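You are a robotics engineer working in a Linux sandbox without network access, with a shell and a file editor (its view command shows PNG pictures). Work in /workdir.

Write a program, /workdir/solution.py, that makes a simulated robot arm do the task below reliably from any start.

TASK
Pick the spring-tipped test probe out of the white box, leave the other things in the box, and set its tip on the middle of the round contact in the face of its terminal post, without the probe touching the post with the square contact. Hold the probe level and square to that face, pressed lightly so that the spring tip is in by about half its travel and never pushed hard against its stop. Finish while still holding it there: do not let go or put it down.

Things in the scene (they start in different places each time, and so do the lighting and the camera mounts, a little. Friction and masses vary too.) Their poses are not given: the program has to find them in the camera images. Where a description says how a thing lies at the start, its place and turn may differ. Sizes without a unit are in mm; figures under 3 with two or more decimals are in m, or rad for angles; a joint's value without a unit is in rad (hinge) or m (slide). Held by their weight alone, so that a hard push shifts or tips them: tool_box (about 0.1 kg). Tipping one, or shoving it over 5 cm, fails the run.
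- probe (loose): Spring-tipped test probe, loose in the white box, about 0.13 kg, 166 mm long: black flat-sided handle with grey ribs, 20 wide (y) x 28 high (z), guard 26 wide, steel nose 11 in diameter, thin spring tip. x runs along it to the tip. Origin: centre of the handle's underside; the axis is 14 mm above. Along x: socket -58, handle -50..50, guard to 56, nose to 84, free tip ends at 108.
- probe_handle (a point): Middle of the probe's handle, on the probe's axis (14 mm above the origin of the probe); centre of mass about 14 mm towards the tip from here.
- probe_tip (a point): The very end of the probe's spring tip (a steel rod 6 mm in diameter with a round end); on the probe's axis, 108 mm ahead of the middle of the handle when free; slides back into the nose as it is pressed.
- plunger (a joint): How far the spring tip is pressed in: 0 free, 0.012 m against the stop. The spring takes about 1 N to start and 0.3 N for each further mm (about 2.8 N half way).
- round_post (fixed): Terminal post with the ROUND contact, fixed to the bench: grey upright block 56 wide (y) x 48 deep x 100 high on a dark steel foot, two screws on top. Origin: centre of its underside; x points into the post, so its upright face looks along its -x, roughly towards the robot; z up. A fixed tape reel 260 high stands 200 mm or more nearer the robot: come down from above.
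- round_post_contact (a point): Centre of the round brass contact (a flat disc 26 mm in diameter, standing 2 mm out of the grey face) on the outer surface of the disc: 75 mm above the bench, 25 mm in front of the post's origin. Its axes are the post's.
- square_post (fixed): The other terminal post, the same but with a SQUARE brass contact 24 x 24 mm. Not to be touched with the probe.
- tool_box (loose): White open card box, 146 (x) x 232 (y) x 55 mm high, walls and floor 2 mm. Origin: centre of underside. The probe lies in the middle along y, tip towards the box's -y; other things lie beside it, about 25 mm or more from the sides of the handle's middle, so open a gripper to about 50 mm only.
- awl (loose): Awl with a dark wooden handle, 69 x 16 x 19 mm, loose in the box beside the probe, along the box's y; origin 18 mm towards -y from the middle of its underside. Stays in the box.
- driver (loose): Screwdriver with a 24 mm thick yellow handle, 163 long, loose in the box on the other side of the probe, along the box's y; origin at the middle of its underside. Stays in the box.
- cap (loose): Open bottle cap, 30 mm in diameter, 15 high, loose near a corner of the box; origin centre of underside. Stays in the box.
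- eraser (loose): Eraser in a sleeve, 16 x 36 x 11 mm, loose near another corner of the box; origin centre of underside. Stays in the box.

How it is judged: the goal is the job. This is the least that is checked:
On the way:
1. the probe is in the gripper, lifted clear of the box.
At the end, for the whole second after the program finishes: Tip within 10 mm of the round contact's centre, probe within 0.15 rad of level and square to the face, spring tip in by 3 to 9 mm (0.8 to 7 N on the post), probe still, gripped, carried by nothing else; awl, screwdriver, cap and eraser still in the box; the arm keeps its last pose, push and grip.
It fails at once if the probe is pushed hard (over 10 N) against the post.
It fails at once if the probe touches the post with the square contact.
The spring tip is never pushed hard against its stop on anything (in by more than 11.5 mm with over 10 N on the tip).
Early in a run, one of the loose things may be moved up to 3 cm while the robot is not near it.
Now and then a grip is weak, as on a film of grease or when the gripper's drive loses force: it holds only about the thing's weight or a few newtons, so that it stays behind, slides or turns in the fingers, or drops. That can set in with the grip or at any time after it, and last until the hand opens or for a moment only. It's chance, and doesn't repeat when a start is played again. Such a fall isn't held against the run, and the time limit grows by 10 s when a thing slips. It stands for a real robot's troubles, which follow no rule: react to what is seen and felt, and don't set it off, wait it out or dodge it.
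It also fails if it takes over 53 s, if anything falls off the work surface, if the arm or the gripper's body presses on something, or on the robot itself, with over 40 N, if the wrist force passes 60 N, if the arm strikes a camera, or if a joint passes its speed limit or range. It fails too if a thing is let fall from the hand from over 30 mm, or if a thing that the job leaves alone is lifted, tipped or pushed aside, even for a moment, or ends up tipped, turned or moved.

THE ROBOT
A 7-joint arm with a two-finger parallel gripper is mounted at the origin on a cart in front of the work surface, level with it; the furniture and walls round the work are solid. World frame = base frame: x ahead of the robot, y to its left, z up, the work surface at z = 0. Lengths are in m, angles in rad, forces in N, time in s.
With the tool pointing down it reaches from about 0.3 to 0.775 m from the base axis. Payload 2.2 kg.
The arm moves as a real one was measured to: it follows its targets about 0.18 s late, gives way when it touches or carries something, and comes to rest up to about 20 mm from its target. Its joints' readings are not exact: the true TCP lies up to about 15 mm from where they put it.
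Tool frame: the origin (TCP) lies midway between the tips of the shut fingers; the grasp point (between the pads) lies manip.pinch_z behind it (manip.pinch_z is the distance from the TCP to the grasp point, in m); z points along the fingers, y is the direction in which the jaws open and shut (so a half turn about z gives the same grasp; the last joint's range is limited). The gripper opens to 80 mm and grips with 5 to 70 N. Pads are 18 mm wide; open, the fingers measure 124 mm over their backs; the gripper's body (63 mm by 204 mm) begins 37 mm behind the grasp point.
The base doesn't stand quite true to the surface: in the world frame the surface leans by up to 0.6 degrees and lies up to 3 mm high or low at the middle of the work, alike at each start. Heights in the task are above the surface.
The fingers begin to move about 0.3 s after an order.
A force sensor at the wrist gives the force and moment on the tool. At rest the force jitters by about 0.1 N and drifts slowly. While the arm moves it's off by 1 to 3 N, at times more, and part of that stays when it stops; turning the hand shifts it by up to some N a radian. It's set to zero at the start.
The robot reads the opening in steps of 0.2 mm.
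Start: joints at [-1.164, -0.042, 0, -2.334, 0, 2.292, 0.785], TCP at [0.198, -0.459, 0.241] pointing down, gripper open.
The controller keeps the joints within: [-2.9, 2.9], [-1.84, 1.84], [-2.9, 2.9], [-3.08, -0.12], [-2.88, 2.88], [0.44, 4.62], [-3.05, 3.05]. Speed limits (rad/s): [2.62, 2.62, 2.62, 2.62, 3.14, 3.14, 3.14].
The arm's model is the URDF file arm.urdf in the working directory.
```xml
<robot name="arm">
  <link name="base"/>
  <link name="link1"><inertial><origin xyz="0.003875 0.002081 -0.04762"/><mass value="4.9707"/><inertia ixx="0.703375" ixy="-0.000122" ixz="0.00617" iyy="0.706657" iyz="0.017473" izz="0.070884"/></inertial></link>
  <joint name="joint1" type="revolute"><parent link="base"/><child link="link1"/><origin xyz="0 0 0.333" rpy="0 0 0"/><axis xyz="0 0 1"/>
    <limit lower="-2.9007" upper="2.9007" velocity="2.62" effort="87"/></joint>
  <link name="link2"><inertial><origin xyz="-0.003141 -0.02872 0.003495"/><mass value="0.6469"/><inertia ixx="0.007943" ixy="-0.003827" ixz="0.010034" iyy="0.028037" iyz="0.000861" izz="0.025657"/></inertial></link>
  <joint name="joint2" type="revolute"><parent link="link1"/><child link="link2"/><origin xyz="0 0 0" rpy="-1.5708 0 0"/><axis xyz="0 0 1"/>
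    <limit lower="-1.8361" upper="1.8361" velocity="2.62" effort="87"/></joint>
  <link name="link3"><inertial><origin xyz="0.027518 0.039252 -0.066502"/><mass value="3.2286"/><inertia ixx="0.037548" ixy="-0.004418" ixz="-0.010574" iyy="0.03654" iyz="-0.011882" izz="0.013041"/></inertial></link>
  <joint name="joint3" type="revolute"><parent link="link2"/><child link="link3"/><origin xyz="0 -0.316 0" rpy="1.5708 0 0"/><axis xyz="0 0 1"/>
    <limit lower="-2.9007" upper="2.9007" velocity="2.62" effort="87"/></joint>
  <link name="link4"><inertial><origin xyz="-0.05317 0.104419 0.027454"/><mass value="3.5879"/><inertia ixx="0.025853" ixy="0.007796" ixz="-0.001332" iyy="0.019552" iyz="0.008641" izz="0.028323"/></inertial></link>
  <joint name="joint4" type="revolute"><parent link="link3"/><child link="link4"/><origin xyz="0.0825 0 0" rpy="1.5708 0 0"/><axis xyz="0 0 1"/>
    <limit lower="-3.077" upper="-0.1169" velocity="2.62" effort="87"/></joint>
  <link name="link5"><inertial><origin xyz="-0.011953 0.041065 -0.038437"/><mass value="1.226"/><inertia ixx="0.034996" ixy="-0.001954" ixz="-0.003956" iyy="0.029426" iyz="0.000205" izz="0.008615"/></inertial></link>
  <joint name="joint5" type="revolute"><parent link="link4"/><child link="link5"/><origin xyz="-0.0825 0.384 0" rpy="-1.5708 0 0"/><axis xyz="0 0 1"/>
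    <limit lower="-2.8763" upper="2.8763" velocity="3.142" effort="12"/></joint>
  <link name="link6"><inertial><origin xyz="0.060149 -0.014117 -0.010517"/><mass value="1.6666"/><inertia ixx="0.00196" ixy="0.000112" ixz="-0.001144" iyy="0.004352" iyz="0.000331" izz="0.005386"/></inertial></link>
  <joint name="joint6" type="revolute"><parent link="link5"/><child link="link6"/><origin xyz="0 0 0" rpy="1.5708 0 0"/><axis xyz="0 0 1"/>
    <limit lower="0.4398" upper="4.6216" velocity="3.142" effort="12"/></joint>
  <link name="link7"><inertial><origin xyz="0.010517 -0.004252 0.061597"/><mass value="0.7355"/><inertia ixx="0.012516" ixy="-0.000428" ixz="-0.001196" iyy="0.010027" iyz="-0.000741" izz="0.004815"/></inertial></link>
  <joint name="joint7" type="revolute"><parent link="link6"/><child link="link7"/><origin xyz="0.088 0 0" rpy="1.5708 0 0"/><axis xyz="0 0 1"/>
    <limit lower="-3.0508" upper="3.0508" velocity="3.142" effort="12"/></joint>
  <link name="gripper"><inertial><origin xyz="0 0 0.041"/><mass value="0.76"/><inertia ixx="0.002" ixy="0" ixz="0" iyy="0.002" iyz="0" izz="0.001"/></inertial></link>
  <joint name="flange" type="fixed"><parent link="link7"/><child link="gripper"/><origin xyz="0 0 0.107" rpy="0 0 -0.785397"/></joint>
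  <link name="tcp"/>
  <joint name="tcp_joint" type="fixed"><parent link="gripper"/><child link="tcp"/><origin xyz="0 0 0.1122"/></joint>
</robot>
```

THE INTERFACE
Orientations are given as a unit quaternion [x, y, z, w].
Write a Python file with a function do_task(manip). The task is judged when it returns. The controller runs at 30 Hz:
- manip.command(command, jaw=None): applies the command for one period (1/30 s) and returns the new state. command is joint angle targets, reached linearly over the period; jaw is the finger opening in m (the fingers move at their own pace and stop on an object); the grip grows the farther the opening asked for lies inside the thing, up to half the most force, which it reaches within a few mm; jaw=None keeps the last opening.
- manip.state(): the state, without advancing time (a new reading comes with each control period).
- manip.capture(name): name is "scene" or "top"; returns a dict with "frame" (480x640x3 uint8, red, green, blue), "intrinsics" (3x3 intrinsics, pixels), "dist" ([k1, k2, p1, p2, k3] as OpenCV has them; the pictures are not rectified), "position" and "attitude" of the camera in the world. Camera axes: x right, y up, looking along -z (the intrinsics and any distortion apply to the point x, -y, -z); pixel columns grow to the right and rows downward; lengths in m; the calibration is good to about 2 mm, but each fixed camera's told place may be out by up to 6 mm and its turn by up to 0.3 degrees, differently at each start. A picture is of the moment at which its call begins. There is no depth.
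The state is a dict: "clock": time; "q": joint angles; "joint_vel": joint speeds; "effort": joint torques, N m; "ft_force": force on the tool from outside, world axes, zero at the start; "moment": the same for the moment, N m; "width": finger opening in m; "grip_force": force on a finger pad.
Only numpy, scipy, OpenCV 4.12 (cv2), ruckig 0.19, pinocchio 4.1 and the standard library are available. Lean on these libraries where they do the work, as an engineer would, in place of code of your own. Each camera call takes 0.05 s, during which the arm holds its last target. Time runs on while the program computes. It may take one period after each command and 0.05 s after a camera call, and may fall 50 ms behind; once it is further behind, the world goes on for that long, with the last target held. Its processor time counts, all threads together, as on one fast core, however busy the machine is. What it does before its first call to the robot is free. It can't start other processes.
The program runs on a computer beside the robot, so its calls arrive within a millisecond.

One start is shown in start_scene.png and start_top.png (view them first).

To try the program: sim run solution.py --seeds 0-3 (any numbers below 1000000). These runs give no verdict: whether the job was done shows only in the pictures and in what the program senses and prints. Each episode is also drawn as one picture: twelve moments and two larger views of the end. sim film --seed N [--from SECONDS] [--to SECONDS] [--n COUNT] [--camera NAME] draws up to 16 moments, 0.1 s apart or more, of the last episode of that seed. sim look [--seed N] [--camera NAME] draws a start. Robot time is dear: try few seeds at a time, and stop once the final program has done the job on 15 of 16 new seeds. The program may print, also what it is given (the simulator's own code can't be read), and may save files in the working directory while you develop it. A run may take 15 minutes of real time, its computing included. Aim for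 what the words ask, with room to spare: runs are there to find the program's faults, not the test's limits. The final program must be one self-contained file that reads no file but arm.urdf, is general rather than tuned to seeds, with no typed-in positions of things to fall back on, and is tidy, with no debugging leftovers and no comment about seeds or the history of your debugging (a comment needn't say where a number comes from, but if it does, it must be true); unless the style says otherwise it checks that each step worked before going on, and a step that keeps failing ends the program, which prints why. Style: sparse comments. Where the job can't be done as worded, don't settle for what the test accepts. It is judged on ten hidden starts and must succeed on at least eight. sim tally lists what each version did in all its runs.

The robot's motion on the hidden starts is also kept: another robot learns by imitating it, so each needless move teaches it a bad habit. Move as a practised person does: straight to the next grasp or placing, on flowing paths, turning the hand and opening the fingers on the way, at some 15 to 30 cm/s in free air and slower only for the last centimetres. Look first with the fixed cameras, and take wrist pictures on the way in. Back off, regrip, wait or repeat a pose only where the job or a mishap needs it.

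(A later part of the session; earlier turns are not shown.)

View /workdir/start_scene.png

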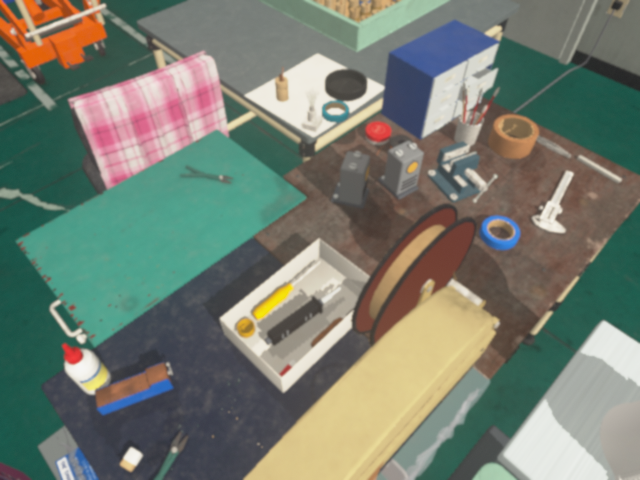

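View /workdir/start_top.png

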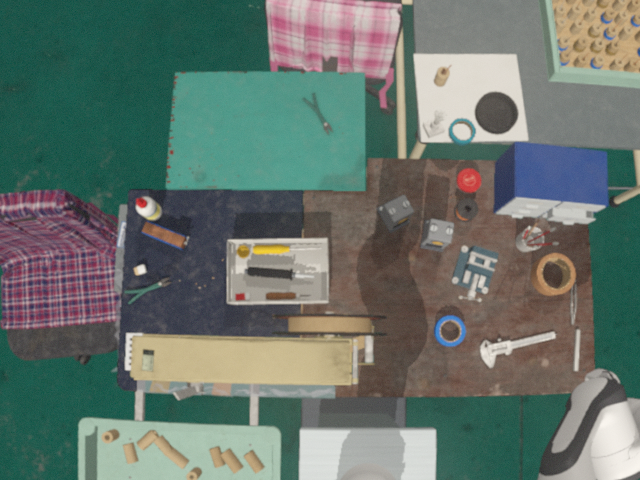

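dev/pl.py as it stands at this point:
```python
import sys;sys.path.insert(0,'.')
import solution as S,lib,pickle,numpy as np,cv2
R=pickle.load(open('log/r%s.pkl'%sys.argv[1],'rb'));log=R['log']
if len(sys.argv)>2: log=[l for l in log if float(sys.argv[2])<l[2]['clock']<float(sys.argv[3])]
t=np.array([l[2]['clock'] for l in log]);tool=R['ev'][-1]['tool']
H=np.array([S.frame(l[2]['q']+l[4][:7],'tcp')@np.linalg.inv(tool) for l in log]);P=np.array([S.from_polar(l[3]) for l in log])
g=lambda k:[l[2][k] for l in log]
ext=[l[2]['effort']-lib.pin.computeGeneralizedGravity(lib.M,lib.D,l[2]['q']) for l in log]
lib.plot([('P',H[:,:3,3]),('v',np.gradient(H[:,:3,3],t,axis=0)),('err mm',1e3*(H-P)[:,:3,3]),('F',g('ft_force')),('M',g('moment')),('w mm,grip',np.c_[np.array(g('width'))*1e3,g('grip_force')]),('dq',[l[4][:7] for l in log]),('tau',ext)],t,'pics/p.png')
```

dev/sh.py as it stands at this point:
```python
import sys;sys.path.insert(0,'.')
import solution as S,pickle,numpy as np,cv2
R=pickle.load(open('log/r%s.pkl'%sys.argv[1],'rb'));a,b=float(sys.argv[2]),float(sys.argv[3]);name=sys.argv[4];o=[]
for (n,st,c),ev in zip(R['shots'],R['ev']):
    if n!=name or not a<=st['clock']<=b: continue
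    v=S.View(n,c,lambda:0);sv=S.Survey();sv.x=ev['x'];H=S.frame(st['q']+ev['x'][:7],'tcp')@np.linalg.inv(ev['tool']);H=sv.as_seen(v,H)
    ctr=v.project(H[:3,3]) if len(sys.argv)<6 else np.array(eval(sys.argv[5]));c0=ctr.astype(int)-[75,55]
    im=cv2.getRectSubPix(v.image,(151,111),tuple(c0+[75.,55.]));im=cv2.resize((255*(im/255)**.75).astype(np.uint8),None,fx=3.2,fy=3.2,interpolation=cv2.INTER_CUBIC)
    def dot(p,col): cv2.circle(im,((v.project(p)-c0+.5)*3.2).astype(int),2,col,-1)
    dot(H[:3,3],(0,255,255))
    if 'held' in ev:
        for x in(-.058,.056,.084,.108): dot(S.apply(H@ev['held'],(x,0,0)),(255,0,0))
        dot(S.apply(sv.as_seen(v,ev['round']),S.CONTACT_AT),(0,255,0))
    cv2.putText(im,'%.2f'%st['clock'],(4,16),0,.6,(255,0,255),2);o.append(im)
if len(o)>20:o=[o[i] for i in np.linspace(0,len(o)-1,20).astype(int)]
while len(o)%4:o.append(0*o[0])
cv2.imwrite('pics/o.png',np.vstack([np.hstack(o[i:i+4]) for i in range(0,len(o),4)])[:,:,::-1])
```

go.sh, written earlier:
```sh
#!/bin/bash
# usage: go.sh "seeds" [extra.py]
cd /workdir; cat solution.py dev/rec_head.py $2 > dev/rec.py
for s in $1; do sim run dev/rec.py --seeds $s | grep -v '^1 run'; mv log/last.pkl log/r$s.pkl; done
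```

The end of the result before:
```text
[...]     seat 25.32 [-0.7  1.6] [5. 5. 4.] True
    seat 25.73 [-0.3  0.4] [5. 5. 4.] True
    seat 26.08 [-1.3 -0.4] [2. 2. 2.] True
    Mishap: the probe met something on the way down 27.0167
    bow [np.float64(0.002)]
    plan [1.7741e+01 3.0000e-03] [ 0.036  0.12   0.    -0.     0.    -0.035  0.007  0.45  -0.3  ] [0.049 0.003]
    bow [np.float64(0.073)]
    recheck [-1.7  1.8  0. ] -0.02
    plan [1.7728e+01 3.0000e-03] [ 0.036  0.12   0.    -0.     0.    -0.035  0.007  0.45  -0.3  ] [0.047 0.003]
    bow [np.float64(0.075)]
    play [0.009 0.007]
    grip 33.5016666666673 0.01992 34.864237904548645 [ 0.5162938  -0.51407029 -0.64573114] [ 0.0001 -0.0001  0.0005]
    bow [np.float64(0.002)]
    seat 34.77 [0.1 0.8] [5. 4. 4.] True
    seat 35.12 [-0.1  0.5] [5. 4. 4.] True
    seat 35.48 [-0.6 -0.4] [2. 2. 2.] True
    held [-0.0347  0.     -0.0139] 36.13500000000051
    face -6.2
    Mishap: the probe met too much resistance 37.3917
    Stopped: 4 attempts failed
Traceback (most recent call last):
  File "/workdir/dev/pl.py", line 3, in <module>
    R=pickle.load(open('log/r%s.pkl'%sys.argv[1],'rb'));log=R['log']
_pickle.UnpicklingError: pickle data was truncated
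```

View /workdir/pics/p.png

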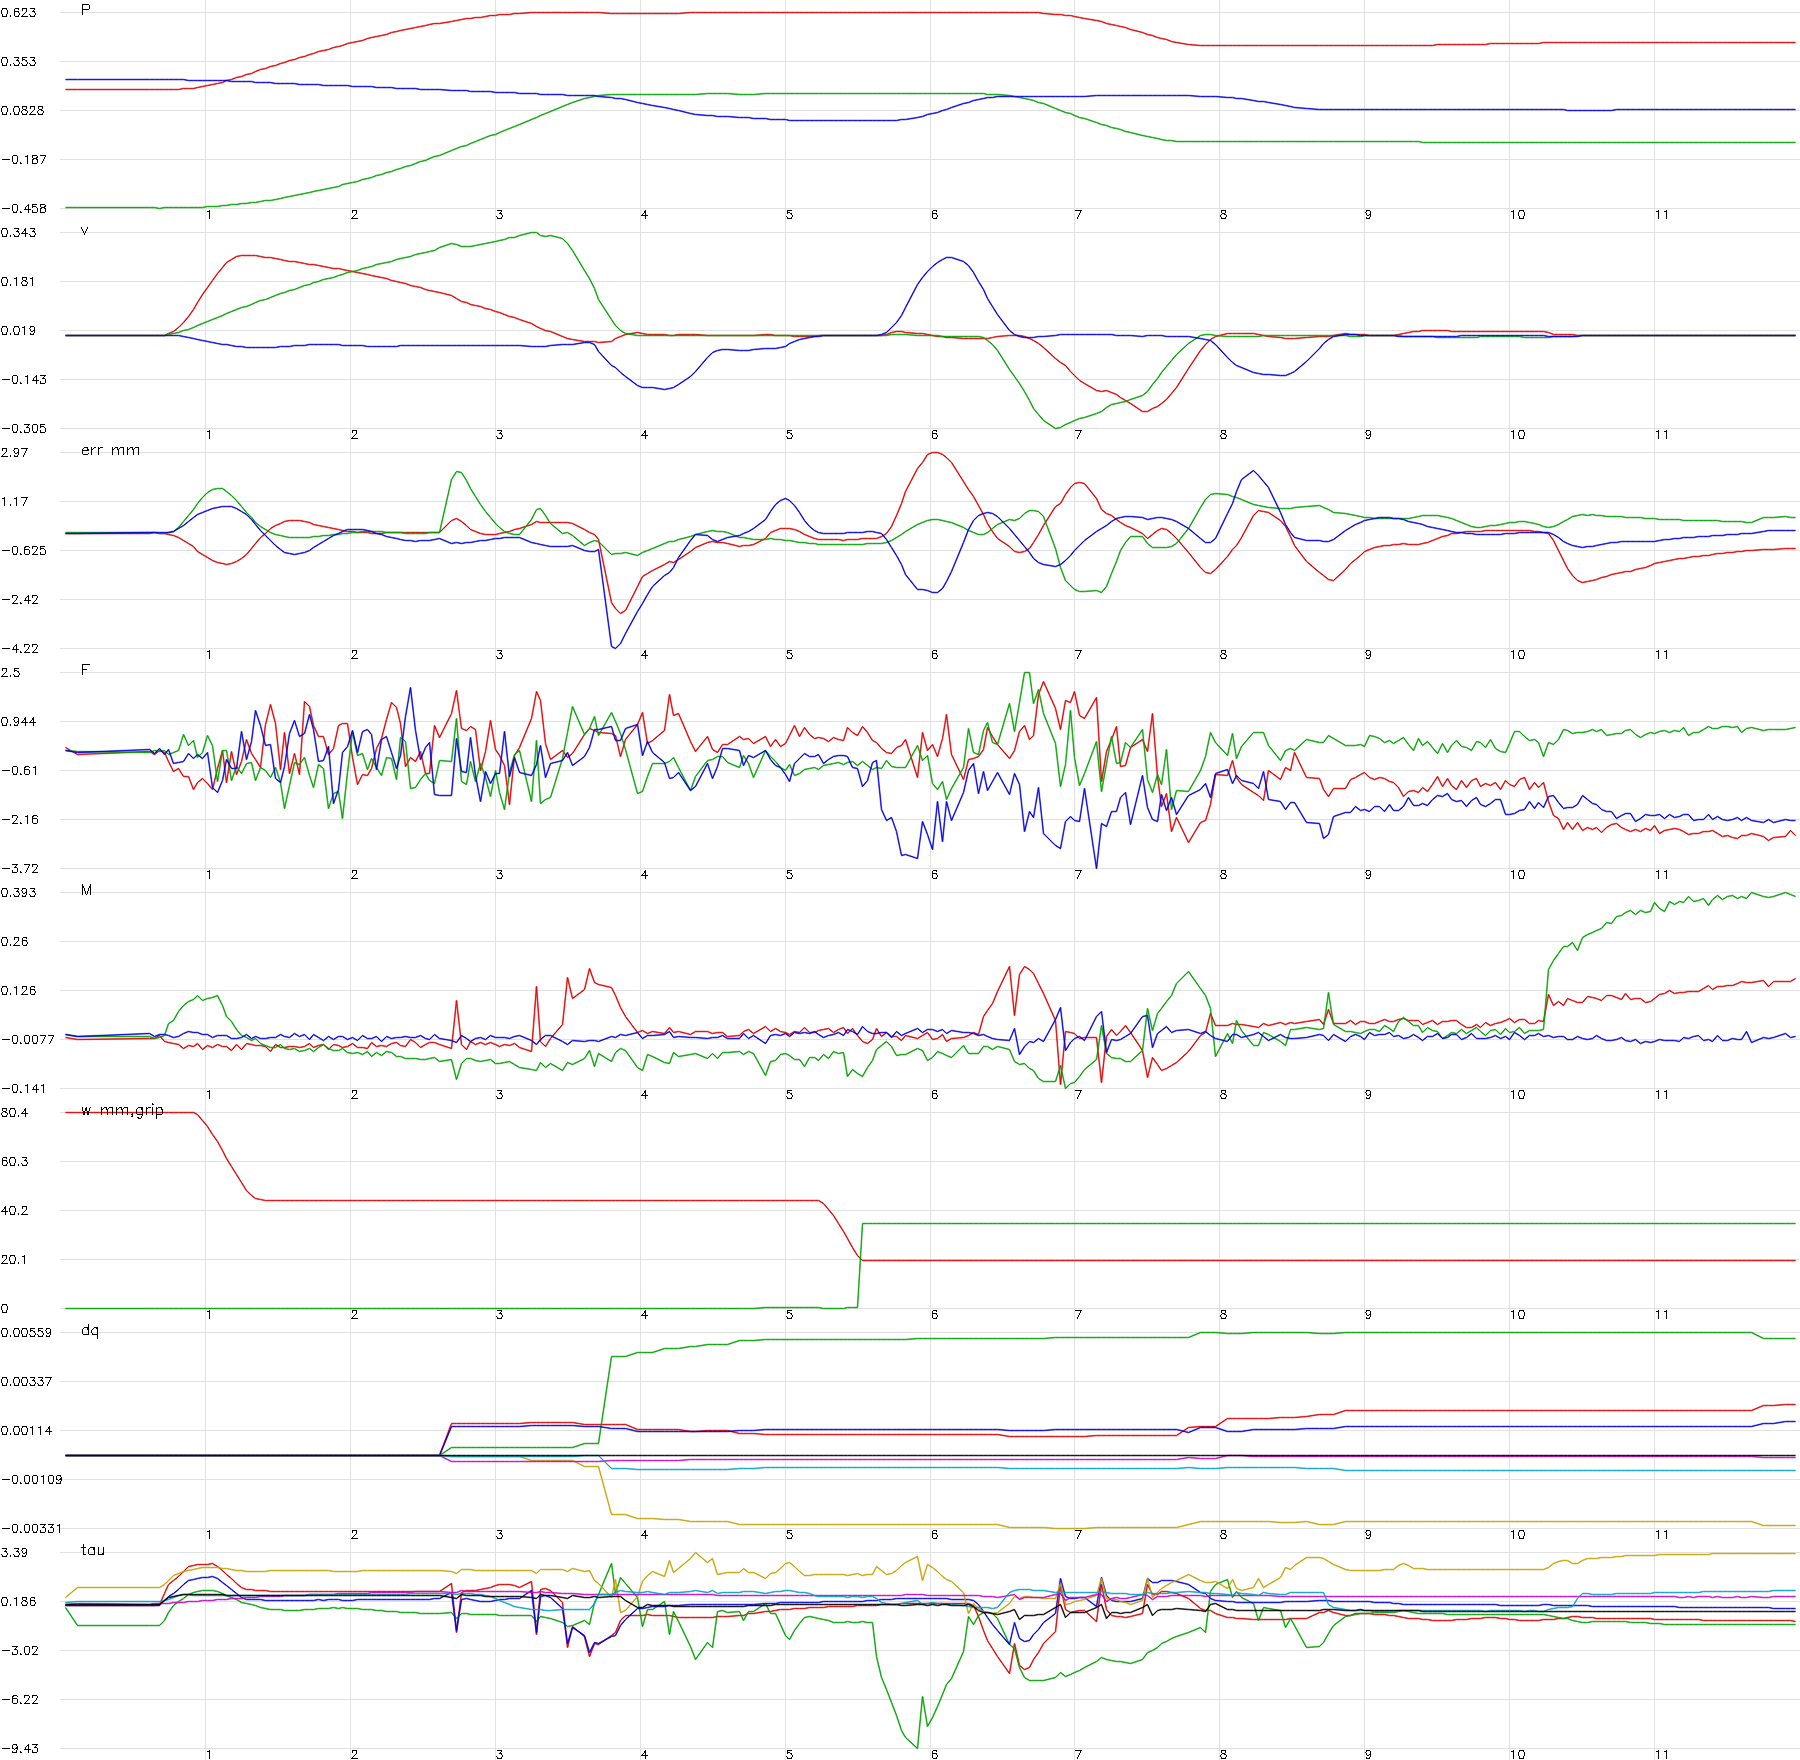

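```bash
cd /workdir; python3 - <<'E'
s=open('dev/rec_head.py').read()
s=s.replace("    finally:\n","    finally:\n        if len(r.shots)>60:\n            for n,st,c in r.shots[2:]: c['frame']=cv2.imencode('.jpg',c['frame'],[1,97])[1]\n")
open('dev/rec_head.py','w').write(s)
s=open('dev/sh.py').read()
s=s.replace("    v=S.View","    if c['frame'].ndim<3: c['frame']=cv2.imdecode(c['frame'],1)\n    v=S.View")
open('dev/sh.py','w').write(s)
E
python3 dev/pl.py 11 9 19; python3 dev/sh.py 11 5.5 19 scene; python3 dev/batch.py 11 2 8| cut -c1-150 | head -6; echo "ATTEMPTS=1" > dev/x_one.py; dev/go.sh 1 dev/x_one.py | tail -4; cp pics/p.png pics/p2.png; python3 dev/pl.py 1 5.5 12
```

View /workdir/pics/p2.png

View /workdir/pics/o.png

View /workdir/pics/p.png

```text
cap [0. 0. 0.] lag ms 0.0 post s/t [0. 0. 0. 0.] probe s/t [0. 0. 0. 0.] rear [0. 0.] table 0.0 
 sd [ 3.  3.  3. 20.]
11 [0, 1] [ 1.21 -6.25] 1.0442440003854063 [ 3.66 -1.42  5.24 -9.    0.32 -0.91  0.11] [-0.46 -0.34 -2.72]
2 [0, 1] [ 4.61 -0.9 ] 0.5314392079140776 [ 5.17  0.45  2.79 -7.   -0.01 -1.89  0.73] [-1.13 -0.26 -2.08]
8 [0, 1] [ 2.23 -1.78] 0.5018996830069223 [ 1.5   1.4   4.24 -4.64  3.61 -2.23  0.11] [-0.22 -0.58 -4.39]
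cap [-0.66 -0.64 -0.9 ] lag ms 5.52625013044337 post s/t [-0.18  0.02  0.12  0.11] probe s/t [ 0.05 -0.21  0.01  0.39] rear [-0.07  0.25] table -2.953
    bow [np.float64(0.002)]
    Mishap: the probe slipped out of the fingers 6.3833
    Stopped: 1 attempts failed
seed 1 drawn, picture: /workdir/pics/film_25_1.png
```

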